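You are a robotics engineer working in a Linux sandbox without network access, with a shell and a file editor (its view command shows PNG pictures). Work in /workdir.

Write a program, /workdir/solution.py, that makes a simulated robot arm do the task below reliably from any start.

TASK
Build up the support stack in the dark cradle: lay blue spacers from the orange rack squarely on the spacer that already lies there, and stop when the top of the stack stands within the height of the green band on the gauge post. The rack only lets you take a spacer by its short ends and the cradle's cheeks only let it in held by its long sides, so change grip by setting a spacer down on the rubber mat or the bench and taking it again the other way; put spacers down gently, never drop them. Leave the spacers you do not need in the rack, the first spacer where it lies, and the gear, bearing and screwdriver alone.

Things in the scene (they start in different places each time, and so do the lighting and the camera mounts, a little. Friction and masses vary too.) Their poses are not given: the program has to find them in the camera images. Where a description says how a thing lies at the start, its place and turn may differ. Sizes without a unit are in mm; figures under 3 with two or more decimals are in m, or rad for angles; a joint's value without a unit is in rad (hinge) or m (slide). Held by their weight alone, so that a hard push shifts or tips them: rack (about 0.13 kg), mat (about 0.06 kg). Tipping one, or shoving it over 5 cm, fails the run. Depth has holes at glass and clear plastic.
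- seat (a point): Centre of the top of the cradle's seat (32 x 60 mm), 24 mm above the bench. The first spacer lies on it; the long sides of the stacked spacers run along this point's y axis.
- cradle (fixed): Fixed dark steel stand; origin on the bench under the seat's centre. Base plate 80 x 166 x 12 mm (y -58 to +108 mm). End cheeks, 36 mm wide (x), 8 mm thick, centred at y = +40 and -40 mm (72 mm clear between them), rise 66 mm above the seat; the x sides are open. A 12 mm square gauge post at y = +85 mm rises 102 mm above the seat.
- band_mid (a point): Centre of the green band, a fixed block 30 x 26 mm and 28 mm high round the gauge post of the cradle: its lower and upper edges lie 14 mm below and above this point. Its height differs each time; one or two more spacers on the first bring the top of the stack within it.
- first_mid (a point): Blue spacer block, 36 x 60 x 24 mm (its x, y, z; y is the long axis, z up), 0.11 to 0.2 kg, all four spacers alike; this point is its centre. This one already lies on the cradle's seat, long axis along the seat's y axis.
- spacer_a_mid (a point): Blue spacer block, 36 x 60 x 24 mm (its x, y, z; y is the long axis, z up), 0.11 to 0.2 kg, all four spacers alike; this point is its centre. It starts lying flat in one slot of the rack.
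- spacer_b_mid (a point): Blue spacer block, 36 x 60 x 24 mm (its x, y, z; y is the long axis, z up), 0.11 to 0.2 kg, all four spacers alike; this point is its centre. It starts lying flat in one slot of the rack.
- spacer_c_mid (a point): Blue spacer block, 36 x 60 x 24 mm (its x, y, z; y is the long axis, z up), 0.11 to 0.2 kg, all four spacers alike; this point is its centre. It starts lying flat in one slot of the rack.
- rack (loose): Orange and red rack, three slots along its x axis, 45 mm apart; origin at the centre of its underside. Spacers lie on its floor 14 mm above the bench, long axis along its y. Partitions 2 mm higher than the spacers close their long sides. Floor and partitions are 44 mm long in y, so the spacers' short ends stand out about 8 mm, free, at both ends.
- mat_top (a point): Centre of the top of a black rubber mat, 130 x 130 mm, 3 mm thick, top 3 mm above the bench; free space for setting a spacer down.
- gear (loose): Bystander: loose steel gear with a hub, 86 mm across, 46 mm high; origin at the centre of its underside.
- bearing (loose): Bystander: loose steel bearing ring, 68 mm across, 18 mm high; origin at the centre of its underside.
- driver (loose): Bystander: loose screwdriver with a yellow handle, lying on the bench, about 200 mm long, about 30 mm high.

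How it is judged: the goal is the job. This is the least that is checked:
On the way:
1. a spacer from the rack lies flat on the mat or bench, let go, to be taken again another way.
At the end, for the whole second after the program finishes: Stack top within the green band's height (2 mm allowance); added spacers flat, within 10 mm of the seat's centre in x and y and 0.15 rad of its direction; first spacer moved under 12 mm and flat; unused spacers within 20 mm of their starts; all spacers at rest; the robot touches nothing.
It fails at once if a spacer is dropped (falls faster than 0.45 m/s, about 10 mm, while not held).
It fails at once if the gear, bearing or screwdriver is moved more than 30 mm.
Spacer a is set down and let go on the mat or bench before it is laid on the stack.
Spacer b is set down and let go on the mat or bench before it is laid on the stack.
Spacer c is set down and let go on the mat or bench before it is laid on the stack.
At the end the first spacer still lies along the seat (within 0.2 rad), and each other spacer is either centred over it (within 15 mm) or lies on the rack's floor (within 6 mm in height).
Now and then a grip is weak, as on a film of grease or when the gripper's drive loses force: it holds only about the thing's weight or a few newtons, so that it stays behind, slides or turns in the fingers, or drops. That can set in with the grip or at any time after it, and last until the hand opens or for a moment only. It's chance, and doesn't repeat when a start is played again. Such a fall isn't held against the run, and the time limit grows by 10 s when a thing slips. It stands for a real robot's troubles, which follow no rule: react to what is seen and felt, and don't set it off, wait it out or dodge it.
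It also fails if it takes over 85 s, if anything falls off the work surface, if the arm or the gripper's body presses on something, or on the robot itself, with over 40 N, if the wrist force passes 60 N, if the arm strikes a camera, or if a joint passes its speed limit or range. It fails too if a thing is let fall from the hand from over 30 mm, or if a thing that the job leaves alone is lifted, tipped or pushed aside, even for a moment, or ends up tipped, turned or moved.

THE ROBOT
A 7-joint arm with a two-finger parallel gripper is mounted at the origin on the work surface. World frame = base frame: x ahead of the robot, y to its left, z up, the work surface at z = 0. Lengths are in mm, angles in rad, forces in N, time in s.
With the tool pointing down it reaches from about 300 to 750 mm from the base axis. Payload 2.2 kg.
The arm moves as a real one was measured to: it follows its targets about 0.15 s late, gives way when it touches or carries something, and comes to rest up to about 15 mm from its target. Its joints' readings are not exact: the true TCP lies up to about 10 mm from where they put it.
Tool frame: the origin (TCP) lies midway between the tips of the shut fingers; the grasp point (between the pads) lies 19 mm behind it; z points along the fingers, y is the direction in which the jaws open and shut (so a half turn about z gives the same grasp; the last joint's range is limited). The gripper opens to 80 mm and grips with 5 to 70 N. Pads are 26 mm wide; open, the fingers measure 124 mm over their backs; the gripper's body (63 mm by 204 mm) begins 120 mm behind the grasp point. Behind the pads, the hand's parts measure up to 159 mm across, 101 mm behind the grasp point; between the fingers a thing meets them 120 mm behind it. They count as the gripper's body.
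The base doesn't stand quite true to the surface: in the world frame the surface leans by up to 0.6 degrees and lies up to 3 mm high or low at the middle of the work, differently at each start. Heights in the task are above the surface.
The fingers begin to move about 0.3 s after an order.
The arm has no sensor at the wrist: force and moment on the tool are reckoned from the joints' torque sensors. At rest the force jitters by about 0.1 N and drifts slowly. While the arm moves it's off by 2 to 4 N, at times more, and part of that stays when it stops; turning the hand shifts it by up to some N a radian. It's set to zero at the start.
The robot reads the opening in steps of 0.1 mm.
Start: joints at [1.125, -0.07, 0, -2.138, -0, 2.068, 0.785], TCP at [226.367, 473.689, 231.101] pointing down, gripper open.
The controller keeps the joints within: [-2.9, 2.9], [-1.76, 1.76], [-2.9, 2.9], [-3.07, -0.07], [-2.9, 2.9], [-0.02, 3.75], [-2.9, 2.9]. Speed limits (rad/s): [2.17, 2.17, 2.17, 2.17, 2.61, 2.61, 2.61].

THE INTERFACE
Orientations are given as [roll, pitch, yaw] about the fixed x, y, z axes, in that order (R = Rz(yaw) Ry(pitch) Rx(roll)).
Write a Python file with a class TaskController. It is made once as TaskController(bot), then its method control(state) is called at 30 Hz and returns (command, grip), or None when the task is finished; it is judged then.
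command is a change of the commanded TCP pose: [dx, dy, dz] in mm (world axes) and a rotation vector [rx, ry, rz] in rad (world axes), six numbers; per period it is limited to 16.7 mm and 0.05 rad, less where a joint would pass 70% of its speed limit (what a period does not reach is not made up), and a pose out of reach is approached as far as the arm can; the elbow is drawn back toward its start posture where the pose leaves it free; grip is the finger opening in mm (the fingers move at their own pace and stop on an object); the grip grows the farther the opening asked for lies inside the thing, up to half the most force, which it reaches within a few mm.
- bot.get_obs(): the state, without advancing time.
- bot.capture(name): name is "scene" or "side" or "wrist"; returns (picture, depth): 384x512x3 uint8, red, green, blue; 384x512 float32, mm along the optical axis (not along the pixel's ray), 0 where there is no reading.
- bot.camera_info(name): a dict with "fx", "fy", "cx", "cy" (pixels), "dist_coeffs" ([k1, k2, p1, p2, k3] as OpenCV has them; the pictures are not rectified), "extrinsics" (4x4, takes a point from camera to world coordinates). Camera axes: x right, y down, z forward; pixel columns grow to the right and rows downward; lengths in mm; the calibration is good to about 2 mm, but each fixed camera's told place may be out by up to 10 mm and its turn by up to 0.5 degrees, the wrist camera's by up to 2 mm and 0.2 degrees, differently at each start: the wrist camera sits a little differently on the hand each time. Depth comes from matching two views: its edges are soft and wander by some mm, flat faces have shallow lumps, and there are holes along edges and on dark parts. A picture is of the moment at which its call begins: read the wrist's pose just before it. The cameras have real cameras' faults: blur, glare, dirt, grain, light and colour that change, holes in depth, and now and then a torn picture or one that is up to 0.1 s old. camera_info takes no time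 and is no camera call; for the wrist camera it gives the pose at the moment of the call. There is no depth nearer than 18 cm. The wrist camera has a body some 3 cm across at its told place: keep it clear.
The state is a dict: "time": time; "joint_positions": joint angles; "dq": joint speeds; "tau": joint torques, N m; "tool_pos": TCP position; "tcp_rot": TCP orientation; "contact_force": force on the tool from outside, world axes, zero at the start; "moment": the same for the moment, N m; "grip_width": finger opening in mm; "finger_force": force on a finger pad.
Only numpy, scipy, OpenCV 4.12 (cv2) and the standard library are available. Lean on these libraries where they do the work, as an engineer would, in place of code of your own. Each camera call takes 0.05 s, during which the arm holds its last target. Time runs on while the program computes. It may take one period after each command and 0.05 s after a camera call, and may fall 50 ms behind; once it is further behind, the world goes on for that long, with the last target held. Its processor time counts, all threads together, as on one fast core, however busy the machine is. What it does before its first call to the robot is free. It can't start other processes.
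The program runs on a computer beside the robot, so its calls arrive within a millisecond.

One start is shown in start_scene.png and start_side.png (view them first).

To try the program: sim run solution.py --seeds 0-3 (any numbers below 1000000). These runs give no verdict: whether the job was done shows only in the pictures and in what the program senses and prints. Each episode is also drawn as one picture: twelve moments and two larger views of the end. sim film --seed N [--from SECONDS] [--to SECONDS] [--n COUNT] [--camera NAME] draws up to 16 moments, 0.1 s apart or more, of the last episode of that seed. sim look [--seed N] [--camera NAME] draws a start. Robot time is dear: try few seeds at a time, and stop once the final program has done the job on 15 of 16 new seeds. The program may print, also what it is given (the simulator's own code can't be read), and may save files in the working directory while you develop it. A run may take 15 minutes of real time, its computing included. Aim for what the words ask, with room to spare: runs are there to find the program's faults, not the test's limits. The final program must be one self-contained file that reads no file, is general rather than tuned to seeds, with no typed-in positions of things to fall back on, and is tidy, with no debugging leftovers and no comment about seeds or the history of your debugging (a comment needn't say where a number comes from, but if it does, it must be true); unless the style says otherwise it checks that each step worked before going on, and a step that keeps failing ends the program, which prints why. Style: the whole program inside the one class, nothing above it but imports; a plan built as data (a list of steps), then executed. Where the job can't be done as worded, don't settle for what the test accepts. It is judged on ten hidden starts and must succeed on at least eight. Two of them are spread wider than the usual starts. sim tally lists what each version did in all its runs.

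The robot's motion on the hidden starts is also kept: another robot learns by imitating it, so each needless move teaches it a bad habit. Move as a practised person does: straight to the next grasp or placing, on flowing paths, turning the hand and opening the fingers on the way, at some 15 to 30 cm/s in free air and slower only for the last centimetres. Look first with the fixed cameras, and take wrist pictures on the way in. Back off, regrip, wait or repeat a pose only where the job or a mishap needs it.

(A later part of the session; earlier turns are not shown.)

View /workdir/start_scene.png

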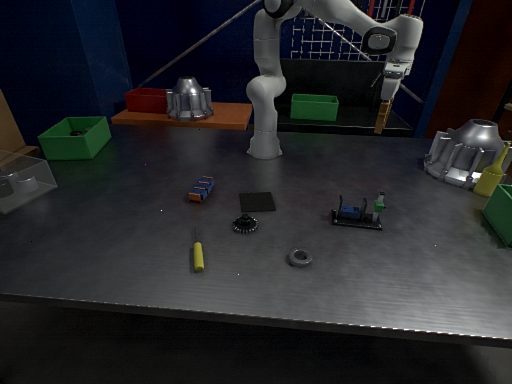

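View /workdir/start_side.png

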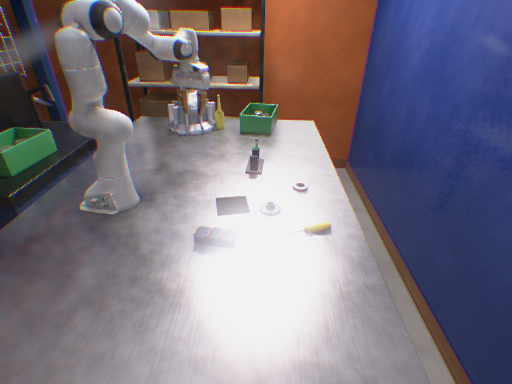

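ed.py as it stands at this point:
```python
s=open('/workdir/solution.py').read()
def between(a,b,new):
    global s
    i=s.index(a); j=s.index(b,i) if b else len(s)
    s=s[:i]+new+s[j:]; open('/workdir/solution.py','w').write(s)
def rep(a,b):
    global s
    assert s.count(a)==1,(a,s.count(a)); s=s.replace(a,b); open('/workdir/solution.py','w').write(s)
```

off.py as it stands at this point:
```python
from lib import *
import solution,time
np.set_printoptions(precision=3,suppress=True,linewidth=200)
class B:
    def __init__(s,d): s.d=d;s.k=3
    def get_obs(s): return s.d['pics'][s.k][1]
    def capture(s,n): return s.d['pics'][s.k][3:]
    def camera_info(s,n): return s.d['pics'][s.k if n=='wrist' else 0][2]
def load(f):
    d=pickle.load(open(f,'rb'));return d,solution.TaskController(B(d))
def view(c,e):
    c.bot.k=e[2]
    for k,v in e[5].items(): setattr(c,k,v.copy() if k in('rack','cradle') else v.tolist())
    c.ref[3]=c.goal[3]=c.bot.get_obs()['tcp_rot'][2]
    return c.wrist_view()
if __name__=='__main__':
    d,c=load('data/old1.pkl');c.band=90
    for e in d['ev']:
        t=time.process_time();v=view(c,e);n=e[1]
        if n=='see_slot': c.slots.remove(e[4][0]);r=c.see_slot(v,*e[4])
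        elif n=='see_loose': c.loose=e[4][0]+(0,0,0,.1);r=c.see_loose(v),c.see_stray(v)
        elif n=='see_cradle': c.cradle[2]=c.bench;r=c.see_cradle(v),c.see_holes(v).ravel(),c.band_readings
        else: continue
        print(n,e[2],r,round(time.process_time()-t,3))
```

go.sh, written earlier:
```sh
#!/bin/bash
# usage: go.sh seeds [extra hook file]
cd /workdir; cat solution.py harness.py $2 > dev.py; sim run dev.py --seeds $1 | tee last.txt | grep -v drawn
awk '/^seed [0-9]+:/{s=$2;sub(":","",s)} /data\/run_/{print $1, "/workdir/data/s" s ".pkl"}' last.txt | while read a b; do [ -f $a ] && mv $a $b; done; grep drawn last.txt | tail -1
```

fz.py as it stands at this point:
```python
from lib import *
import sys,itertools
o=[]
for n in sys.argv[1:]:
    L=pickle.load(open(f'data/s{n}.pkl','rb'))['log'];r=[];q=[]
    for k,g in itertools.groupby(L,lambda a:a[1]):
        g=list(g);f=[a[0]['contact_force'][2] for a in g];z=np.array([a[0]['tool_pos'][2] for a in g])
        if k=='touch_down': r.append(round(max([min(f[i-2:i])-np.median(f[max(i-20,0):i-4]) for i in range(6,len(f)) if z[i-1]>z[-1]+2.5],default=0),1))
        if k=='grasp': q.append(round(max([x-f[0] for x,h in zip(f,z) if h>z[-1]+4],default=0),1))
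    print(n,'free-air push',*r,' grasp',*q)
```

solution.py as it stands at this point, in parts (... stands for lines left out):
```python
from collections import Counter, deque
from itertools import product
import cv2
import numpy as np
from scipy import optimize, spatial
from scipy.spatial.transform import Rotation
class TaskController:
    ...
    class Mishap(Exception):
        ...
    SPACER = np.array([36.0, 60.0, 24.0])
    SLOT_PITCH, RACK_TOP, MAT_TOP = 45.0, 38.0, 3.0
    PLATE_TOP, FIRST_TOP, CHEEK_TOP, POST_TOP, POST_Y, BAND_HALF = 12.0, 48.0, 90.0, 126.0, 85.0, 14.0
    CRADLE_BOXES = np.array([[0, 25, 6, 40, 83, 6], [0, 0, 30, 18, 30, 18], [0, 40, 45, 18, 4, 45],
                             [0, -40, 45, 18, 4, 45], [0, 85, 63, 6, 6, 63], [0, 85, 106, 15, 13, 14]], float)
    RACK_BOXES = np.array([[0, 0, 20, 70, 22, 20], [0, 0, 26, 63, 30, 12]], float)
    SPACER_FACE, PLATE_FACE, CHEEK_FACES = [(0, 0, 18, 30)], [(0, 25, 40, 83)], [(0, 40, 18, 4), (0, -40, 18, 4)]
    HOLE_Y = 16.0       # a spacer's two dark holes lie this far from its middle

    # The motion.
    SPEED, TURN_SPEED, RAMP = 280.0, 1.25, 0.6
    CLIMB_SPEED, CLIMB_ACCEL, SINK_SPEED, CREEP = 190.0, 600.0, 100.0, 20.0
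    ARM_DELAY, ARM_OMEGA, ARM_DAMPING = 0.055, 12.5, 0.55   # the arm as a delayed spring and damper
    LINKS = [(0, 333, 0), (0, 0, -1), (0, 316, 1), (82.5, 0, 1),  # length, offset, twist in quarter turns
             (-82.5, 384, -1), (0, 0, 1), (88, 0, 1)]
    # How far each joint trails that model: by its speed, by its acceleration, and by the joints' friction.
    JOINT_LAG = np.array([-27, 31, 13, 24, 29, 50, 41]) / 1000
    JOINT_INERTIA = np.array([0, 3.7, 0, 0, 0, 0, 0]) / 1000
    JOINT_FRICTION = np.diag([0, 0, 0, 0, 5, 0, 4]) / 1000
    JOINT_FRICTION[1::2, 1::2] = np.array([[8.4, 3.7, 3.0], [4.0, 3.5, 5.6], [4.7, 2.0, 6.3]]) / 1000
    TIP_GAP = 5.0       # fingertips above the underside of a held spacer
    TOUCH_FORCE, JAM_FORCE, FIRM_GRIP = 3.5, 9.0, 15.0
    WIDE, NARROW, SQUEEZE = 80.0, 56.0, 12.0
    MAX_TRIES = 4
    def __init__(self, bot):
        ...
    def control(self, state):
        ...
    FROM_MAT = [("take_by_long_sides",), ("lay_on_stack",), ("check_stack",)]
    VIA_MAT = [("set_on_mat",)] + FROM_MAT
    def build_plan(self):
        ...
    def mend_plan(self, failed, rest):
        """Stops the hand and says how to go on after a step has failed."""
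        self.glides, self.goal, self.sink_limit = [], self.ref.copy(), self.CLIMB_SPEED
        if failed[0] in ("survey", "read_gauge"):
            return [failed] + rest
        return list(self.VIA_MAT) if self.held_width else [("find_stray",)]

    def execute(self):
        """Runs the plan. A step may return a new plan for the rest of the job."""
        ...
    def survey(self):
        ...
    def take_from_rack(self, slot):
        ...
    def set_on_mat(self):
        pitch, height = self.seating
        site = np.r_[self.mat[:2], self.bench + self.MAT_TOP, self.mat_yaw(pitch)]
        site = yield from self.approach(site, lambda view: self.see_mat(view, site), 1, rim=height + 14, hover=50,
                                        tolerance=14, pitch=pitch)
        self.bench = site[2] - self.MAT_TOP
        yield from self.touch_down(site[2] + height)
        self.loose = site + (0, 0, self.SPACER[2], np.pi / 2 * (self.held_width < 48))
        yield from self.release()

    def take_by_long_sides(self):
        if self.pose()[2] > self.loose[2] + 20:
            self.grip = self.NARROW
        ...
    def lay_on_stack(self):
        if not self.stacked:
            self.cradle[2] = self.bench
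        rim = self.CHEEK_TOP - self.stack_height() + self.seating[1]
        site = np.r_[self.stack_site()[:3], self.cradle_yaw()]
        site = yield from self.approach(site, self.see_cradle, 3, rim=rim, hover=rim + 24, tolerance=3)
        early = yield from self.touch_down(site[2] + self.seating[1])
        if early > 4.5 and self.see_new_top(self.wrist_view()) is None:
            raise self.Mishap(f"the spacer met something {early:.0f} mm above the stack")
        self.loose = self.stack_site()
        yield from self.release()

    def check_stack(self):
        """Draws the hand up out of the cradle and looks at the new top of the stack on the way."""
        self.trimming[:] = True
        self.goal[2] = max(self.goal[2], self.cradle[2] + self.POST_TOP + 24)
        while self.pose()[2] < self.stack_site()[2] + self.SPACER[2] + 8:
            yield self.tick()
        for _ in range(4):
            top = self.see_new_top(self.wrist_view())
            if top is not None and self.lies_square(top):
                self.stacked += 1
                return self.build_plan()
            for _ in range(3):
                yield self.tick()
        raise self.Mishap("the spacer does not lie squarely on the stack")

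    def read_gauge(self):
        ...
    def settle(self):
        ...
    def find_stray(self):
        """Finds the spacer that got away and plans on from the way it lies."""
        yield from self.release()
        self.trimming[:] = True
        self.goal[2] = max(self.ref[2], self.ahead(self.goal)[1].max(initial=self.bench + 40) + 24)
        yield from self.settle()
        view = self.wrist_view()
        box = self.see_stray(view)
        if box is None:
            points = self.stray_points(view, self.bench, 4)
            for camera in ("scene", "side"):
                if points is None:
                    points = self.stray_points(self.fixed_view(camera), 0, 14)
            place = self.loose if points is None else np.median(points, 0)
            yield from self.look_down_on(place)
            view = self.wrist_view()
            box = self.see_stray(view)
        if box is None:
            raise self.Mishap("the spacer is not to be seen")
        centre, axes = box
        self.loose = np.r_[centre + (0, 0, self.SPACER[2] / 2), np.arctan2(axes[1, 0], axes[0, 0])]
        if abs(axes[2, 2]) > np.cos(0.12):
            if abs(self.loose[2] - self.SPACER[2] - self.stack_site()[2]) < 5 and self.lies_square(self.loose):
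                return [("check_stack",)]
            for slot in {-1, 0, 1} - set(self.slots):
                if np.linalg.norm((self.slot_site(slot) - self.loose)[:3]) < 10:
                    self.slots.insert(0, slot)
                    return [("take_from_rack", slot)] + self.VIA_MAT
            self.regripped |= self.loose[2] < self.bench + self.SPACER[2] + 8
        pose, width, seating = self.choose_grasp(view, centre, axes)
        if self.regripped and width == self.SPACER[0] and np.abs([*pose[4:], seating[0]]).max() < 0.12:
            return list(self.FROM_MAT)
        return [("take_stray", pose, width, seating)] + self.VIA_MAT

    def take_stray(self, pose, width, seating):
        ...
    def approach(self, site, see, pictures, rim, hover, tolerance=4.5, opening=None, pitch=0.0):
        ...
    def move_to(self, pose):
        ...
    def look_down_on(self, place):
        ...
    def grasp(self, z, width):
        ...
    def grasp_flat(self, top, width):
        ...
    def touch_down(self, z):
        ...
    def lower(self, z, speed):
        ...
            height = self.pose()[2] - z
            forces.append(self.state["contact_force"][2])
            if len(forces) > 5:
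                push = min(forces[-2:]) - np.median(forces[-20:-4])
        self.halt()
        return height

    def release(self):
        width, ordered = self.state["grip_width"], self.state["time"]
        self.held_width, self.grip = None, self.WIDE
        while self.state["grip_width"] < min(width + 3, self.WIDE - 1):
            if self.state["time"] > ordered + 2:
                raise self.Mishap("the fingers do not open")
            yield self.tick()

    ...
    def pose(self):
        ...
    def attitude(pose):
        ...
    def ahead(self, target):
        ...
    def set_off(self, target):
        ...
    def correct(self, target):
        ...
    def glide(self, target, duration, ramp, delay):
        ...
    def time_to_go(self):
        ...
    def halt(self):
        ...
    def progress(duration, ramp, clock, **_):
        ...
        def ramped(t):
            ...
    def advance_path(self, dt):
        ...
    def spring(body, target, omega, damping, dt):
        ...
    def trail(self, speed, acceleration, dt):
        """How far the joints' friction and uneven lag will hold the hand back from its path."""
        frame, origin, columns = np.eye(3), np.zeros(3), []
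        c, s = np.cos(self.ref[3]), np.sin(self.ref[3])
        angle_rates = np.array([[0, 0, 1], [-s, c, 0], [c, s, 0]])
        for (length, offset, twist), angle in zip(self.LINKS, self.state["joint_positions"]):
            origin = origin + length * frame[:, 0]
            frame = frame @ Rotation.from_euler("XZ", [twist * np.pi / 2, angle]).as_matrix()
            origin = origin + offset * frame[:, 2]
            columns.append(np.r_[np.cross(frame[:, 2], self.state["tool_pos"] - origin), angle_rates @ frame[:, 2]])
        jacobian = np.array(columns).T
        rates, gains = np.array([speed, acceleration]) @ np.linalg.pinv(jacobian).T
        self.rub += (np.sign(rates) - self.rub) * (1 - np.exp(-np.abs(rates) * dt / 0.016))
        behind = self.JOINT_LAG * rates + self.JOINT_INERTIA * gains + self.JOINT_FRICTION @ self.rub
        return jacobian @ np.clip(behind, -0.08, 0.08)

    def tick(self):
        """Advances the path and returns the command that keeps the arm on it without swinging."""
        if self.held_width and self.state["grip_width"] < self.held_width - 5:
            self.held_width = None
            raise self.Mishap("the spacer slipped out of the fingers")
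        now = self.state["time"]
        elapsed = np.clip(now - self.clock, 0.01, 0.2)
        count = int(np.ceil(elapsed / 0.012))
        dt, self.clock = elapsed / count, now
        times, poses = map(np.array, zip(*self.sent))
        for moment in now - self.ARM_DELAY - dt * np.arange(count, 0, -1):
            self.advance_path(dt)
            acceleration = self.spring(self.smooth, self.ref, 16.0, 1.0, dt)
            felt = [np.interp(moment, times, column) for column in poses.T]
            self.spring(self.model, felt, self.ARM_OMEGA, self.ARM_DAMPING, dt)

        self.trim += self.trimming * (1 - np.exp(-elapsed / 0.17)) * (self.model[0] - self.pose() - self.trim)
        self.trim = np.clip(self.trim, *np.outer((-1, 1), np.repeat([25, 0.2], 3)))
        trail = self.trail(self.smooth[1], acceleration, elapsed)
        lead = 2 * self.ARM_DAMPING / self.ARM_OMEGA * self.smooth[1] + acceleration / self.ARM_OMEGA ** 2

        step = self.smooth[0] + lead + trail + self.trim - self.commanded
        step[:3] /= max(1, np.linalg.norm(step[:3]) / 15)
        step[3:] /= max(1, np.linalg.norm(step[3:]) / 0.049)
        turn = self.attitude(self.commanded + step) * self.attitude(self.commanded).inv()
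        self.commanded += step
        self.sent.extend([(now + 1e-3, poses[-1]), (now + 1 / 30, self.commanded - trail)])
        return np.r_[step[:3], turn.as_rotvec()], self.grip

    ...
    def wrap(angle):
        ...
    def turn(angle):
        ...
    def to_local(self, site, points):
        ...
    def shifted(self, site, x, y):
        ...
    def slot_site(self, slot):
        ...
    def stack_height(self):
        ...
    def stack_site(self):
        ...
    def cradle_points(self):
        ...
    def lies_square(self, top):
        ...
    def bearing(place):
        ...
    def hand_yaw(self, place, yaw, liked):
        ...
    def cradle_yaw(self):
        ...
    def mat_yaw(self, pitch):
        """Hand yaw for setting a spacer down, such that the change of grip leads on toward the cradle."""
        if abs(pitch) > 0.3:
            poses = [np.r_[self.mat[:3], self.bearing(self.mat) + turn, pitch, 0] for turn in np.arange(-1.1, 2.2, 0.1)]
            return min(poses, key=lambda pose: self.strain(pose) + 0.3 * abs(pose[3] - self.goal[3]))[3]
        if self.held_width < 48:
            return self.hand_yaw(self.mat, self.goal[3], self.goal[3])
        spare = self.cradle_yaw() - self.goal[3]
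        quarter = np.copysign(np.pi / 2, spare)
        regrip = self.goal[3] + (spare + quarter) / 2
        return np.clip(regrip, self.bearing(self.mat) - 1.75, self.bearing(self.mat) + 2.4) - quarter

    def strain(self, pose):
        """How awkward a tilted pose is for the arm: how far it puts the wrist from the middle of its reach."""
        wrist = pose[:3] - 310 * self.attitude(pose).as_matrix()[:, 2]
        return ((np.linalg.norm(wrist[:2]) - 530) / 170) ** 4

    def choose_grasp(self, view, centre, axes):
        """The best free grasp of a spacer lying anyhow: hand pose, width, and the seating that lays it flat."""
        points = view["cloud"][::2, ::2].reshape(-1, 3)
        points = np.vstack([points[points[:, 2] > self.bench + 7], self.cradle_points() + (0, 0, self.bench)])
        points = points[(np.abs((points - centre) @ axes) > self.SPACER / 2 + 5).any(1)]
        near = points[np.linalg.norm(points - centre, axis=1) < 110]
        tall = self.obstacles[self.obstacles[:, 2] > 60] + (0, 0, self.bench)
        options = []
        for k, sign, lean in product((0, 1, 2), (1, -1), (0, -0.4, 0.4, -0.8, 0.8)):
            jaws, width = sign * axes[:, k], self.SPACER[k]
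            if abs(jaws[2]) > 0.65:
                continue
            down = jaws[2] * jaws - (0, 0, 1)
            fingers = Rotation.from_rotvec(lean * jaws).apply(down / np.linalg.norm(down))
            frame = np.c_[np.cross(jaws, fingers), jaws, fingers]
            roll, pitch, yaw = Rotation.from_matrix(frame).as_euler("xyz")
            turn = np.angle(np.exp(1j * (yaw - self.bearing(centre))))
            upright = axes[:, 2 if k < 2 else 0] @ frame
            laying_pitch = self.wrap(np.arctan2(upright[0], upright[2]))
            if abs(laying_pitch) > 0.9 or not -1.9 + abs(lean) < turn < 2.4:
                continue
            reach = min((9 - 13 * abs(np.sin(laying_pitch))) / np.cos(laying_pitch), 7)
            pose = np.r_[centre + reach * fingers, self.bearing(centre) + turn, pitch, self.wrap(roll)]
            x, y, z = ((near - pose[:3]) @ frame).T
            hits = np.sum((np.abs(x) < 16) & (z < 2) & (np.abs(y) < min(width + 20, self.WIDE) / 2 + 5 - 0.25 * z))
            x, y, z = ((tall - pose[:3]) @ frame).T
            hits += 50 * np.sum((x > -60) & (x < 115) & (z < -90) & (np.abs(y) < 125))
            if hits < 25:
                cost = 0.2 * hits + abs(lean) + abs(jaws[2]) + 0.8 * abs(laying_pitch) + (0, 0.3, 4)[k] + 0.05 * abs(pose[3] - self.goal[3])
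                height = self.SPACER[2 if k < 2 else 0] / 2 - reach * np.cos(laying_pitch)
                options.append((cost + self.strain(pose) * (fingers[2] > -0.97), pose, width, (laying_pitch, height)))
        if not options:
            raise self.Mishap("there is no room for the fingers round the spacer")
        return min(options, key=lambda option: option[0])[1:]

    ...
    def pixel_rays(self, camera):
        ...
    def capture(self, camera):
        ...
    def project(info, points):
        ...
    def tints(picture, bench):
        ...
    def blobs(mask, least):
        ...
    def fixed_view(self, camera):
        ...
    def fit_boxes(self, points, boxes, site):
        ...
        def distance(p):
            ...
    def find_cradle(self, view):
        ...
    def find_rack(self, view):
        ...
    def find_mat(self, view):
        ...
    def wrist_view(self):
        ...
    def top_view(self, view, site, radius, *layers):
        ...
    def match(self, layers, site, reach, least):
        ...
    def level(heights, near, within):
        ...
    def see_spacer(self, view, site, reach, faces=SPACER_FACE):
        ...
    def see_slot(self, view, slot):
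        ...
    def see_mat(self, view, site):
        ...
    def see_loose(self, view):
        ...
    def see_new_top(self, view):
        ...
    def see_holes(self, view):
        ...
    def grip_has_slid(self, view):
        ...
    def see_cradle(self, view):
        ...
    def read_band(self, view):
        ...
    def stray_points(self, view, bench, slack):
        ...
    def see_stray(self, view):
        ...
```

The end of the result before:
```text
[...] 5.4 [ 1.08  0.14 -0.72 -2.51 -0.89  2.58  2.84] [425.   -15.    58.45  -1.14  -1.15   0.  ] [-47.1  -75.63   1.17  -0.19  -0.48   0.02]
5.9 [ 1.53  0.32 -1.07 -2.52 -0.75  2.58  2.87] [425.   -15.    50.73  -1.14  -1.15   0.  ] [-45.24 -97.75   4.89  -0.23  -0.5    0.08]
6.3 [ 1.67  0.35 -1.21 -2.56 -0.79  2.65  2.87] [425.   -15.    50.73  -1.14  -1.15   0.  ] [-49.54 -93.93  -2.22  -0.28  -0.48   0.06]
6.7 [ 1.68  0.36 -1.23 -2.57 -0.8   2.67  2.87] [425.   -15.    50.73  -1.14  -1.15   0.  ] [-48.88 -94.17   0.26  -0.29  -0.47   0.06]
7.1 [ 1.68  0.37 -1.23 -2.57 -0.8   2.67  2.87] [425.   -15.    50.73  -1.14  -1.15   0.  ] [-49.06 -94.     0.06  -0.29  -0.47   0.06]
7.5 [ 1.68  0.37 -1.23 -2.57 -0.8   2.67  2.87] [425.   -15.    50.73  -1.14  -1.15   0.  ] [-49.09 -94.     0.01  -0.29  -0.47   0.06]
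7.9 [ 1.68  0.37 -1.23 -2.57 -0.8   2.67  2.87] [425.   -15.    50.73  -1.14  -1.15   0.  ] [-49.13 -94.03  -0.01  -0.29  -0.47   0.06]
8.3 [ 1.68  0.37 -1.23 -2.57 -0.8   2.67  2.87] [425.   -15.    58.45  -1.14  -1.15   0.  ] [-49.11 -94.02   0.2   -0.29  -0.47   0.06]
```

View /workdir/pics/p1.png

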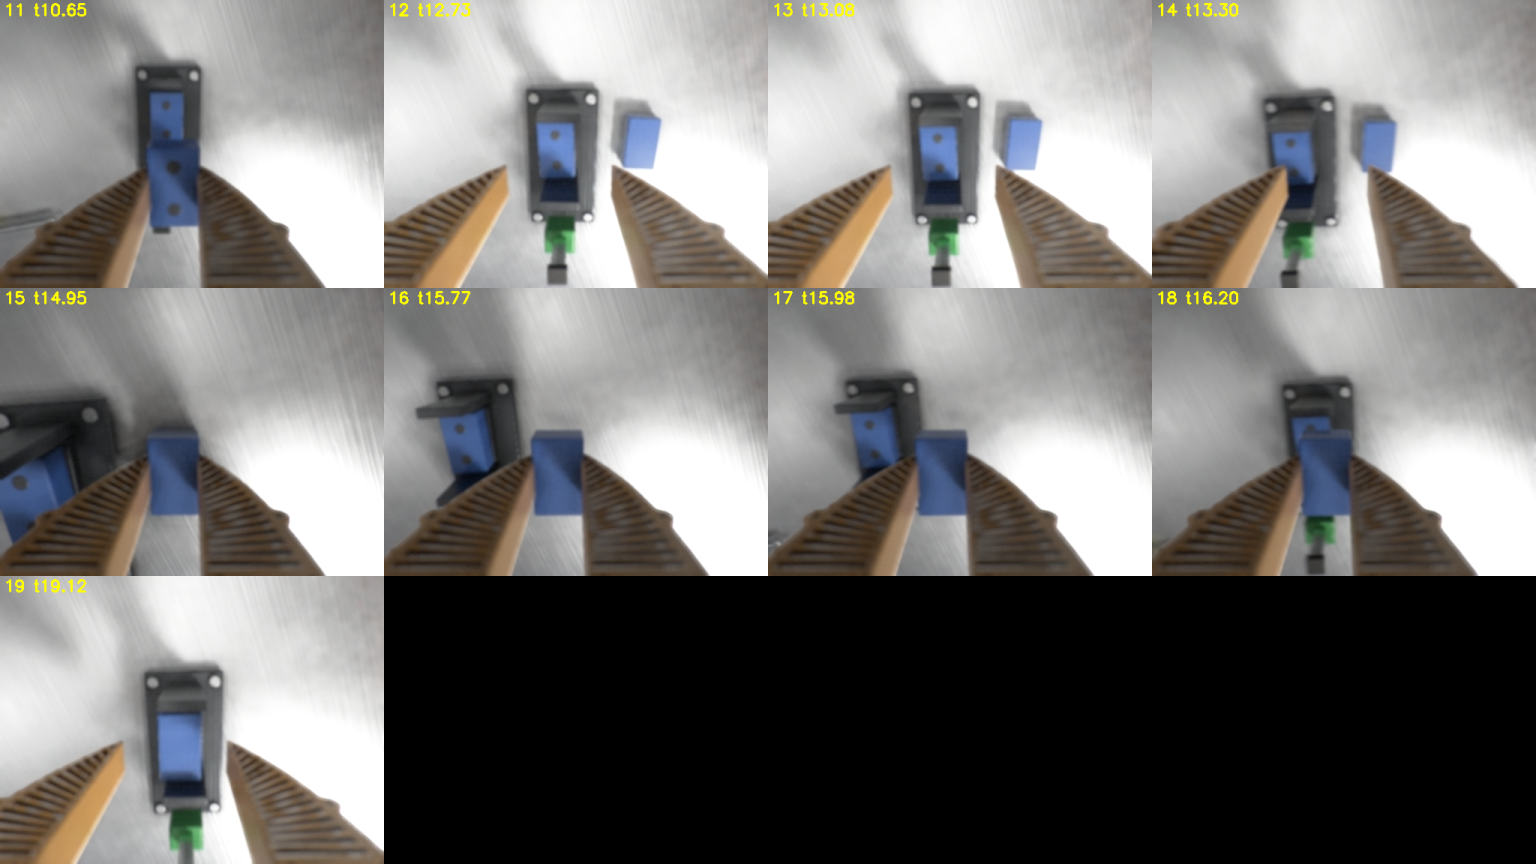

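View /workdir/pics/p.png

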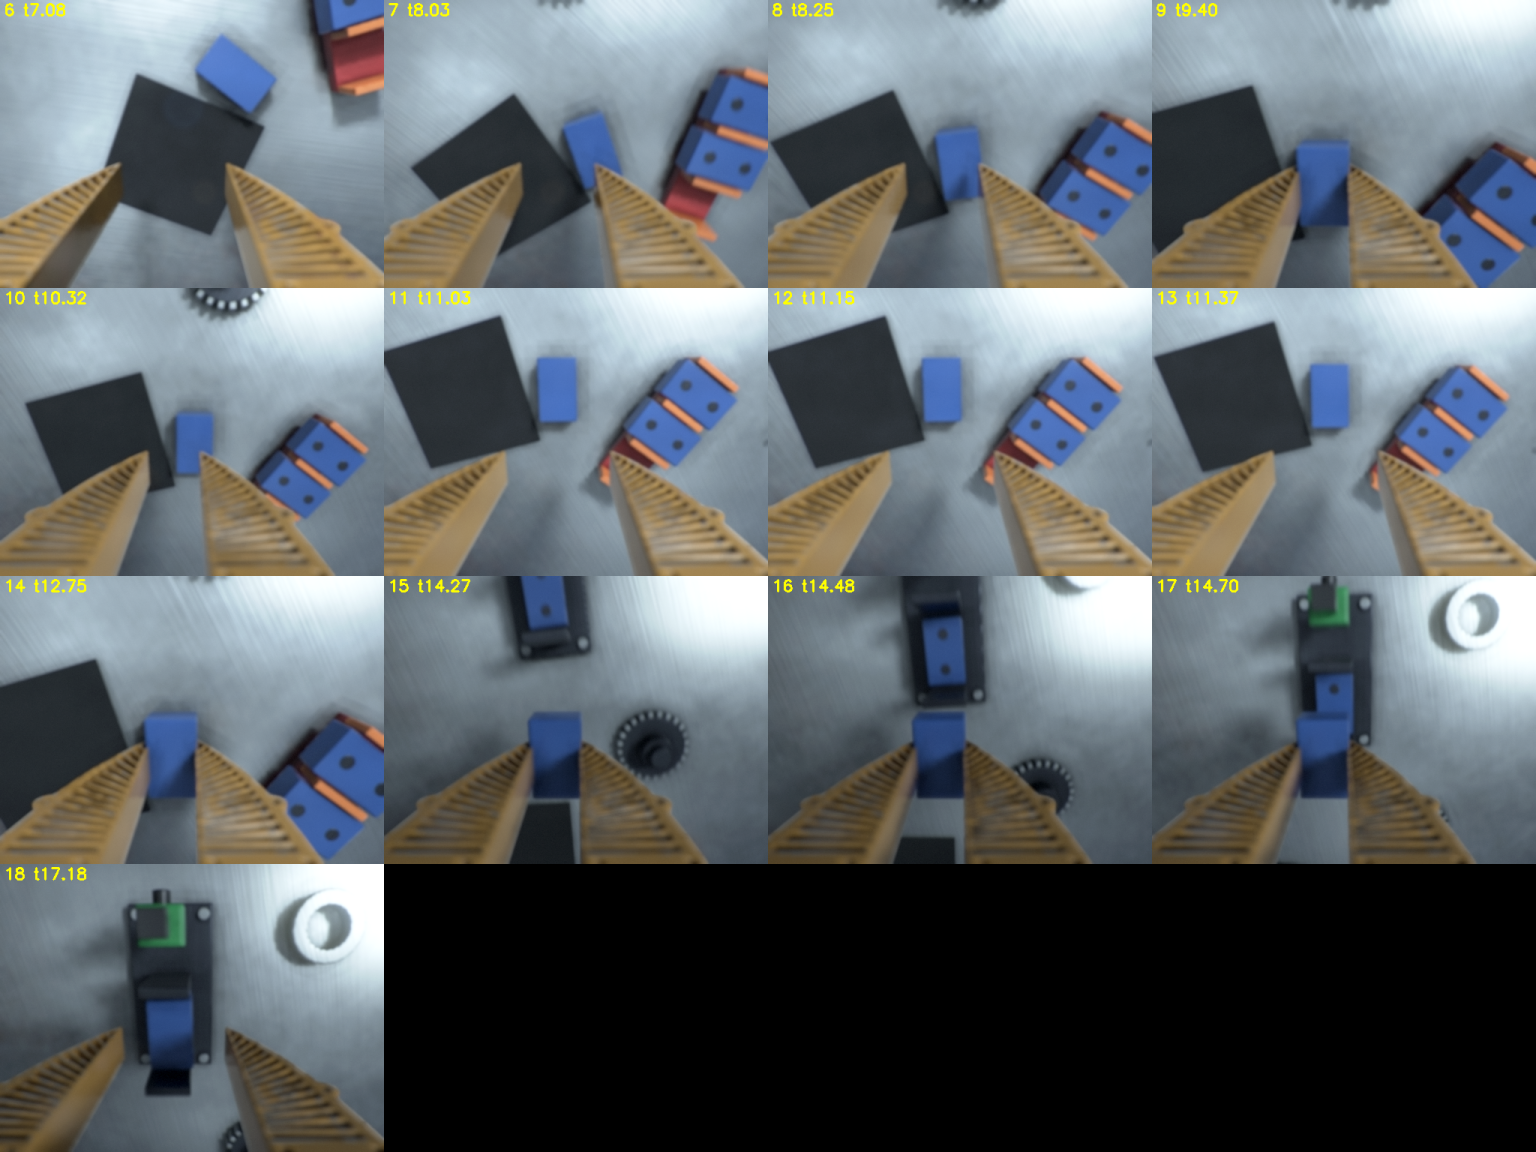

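```bash
cd /workdir; python3 - <<'EOF'
from ed import *
between('    def strain(','    def choose_grasp','''    def kinematics(self, joints):
        """TCP position, tool frame and Jacobian for the given joint angles."""
        frame, origin, axes, origins = np.eye(3), np.zeros(3), [], []
        turns = Rotation.from_euler("XZ", np.c_[self.LINKS[:, 2] * np.pi / 2, joints]).as_matrix()
        for (length, offset, _), turn in zip(self.LINKS, turns):
            origin = origin + length * frame[:, 0]
            frame = frame @ turn
            origin = origin + offset * frame[:, 2]
            axes.append(frame[:, 2])
            origins.append(origin)
        frame = np.c_[frame[:, :2] @ self.turn(-np.pi / 4), frame[:, 2]]
        return origin, frame, np.c_[np.cross(axes, origin - np.array(origins)), axes].T

    def strain(self, pose):
        """How near a pose takes the joints to their limits: about 1 at a limit, infinite if out of reach."""
        joints = np.array([self.bearing(pose), 0.3, 0, -2.1, 0, 2.4, np.pi / 4 + self.bearing(pose) - pose[3]])
        for _ in range(12):
            position, frame, jacobian = self.kinematics(joints)
            miss = np.r_[pose[:3] - position, (self.attitude(pose) * Rotation.from_matrix(frame.T)).as_rotvec()]
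            if np.abs(miss).max() < 0.1:
                return np.abs((2 * joints - self.LIMITS.sum(1)) / np.ptp(self.LIMITS, axis=1)).max() ** 8
            step = np.linalg.pinv(jacobian) @ miss
            joints += step / max(1, np.abs(step).max() / 0.4)
        return np.inf

''')
between('        frame, origin, columns','        rates, gains','''        jacobian = self.kinematics(self.state["joint_positions"])[2]
        c, s = np.cos(self.ref[3]), np.sin(self.ref[3])
        jacobian[3:] = np.array([[0, 0, 1], [-s, c, 0], [c, s, 0]]) @ jacobian[3:]     # yaw, pitch and roll rates
''')
between('    LINKS =','    # How far each','''    # Each joint's length, offset and twist (in quarter turns); the last offset reaches the TCP.
    LINKS = np.array([(0, 333, 0), (0, 0, -1), (0, 316, 1), (82.5, 0, 1), (-82.5, 384, -1), (0, 0, 1), (88, 312.3, 1)])
    LIMITS = np.array([(-2.9, 2.9), (-1.76, 1.76), (-2.9, 2.9), (-3.07, -0.07), (-2.9, 2.9), (-0.02, 3.75), (-2.9, 2.9)])
''')
rep('''np.r_[self.mat[:3], self.bearing(self.mat) + turn, pitch, 0] for turn in np.arange(-1.1, 2.2, 0.1)]''','''np.r_[self.mat[:2], 30, self.bearing(self.mat) + turn, pitch, 0] for turn in np.arange(-1.5, 2.5, 0.25)]''')
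rep('self.strain(pose) + 0.3 * abs','self.strain(pose) + 0.05 * abs')
rep('''            if hits < 25:
                cost = 0.2 * hits + abs(lean) + abs(jaws[2]) + 0.8 * abs(laying_pitch) + (0, 0.3, 4)[k] + 0.05 * abs(pose[3] - self.goal[3])
''','''            if hits < 25 and self.strain(pose) < 0.75:
                tilts = abs(lean) + abs(jaws[2]) + 0.8 * abs(laying_pitch)
                cost = (0, 0.3, 4)[k] + tilts + 0.2 * hits + 0.05 * abs(pose[3] - self.goal[3])
''')
rep('cost + self.strain(pose) * (fingers[2] > -0.97)','cost')
rep('not -1.9 + abs(lean) < turn < 2.4','not -1.9 < turn < 2.6')
rep('''        self.glides, self.goal, self.sink_limit = [], self.ref.copy(), self.CLIMB_SPEED
        if failed[0] in ("survey", "read_gauge"):
            return [failed] + rest
''','''        if failed[0] in ("survey", "read_gauge"):
            return [failed] + rest
        self.glides, self.goal = [], self.ref.copy()
        if self.climb < 0:
            self.halt()
''')
rep('''        yield from self.release()
        self.trimming[:] = True
        self.goal[2] = max(self.ref[2], self.ahead(self.goal)[1].max(initial=self.bench + 40) + 24)
        yield from self.settle()
''','''        self.trimming[:] = True
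        self.goal[2] = max(self.ref[2], self.ahead(self.goal)[1].max(initial=self.bench + 40) + 24)
        yield from self.release(self.WIDE)
        yield from self.settle()
''')
rep('def release(self):\n','def release(self, gap=3):\n        """Opens the fingers wide, waiting only until they have moved by `gap`."""\n');rep('min(width + 3, self.WIDE - 1)','min(width + gap, self.WIDE - 3)')
rep('self.held_width - 5','self.held_width - 3.5')
EOF
python3 - <<'E'
from off import *
for n in (0,1,3,4,5,6,7,8,9):
    d,c=load(f'data/s{n}.pkl');q=np.array([a[0]['joint_positions'] for a in d['log']]);print(n,q.min(0).round(1),q.max(0).round(1))
st=d['log'][200][0];p,f,J=c.kinematics(st['joint_positions']);print(p-st['tool_pos'],solution.Rotation.from_matrix(f).as_euler('xyz')-st['tcp_rot'])
for r in (420,580):
  for p in (-.8,.8): print(r,p,np.array([c.strain(np.r_[r,0,30,y,p,0]) for y in np.arange(-1.5,2.5,.25)]).round(1))
E
./go.sh 2 hook_f.py; ./go.sh 0 hook_d.py
```

```text
0 [-0.6 -0.2 -0.4 -2.6 -0.1  2.1  0.8] [ 1.1  0.3  0.  -2.1  0.1  2.7  2.5]
1 [-0.2 -0.4 -0.5 -2.7 -0.2  2.1 -1.1] [ 1.1  0.4  0.3 -2.1  0.2  2.6  0.8]
3 [-0.4 -0.6 -0.5 -2.8 -0.2  2.1 -0.7] [ 1.1  0.4  0.4 -2.1  0.2  2.6  0.9]
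4 [-0.4 -0.1 -0.3 -2.3 -0.2  2.1  0.8] [ 1.1  0.5  0.3 -1.9  0.1  2.6  2.5]
5 [-0.2 -0.5 -0.5 -2.7 -0.2  2.1 -0.7] [ 1.1  0.7  0.2 -1.5  0.2  2.6  1.2]
6 [-0.3 -0.1 -0.2 -2.5 -0.2  2.1  0.8] [ 1.1  0.6  0.3 -1.7  0.1  2.7  2.6]
7 [-0.3 -0.4 -0.5 -2.7 -0.2  2.1 -0.6] [ 1.1  0.4  0.2 -2.   0.2  2.6  0.8]
8 [-0.5 -0.1 -0.3 -2.5 -0.   2.1  0.8] [ 1.1  0.5  0.  -1.7  0.1  2.7  2.5]
9 [-0.1 -0.4 -0.5 -2.7 -0.2  2.1 -1.1] [ 1.1  0.6  0.1 -1.6  0.2  2.6  0.8]
[ 0. -0.  0.] [-0.  0.  0.]
420 -0.8 [ 3.8  3.8  4.1  4.5  5.5  inf 10.6  inf  0.3  0.2  0.1  0.   0.   0.   0.   0. ]
420 0.8 [0.  0.  0.  0.  0.  0.  0.  0.  0.  0.  0.  0.  0.  0.  0.1 0.1]
580 -0.8 [2.  1.9 2.1 2.7 5.2 1.5 2.4 1.5 0.1 0.  0.  0.  0.  0.  0.  0. ]
580 0.8 [ 0.  0.  0.  0. inf inf inf inf inf  0.  0.  0.  0.  0.  0.  0.]
seed 2: ran (19.08 s, 0.2 s of it while the program computed)
  peaks (forces smoothed over 0.04 s; joint_speed as a share of its limit): {'wrist_N': 4.76, 'joint_speed': 0.7}
  printed:
    toppling on purpose
    9.0 s, set_on_mat: the hand does not line up
    11.9 s, set_on_mat: the hand does not line up
    14.9 s, set_on_mat: the hand does not line up
    17.8 s, set_on_mat: the hand does not line up
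    Giving up: set_on_mat has failed 4 times.
    /workdir/data/run_197782.pkl band [] t 17.8 
1 run
seed 2 drawn, picture: /workdir/pics/film_28_2.png
seed 0: ran (20.2 s, 0.2 s of it while the program computed)
  peaks (forces smoothed over 0.04 s; joint_speed as a share of its limit): {'wrist_N': 13.91, 'joint_speed': 0.48}
  printed:
    forced open at 10.6
    11.5 s, lay_on_stack: the spacer slipped out of the fingers
    12.4 s, find_stray: there is no room for the fingers round the spacer
    Done: 1 added, stack top at 72 mm, band from 53 to 81 mm.
    /workdir/data/run_199000.pkl band [67.19] t 18.9 td 0.2 | td 3.0 | top [ 2.  -2.3] z-0.5 a0.003
1 run
seed 0 drawn, picture: /workdir/pics/film_29_0.png
```

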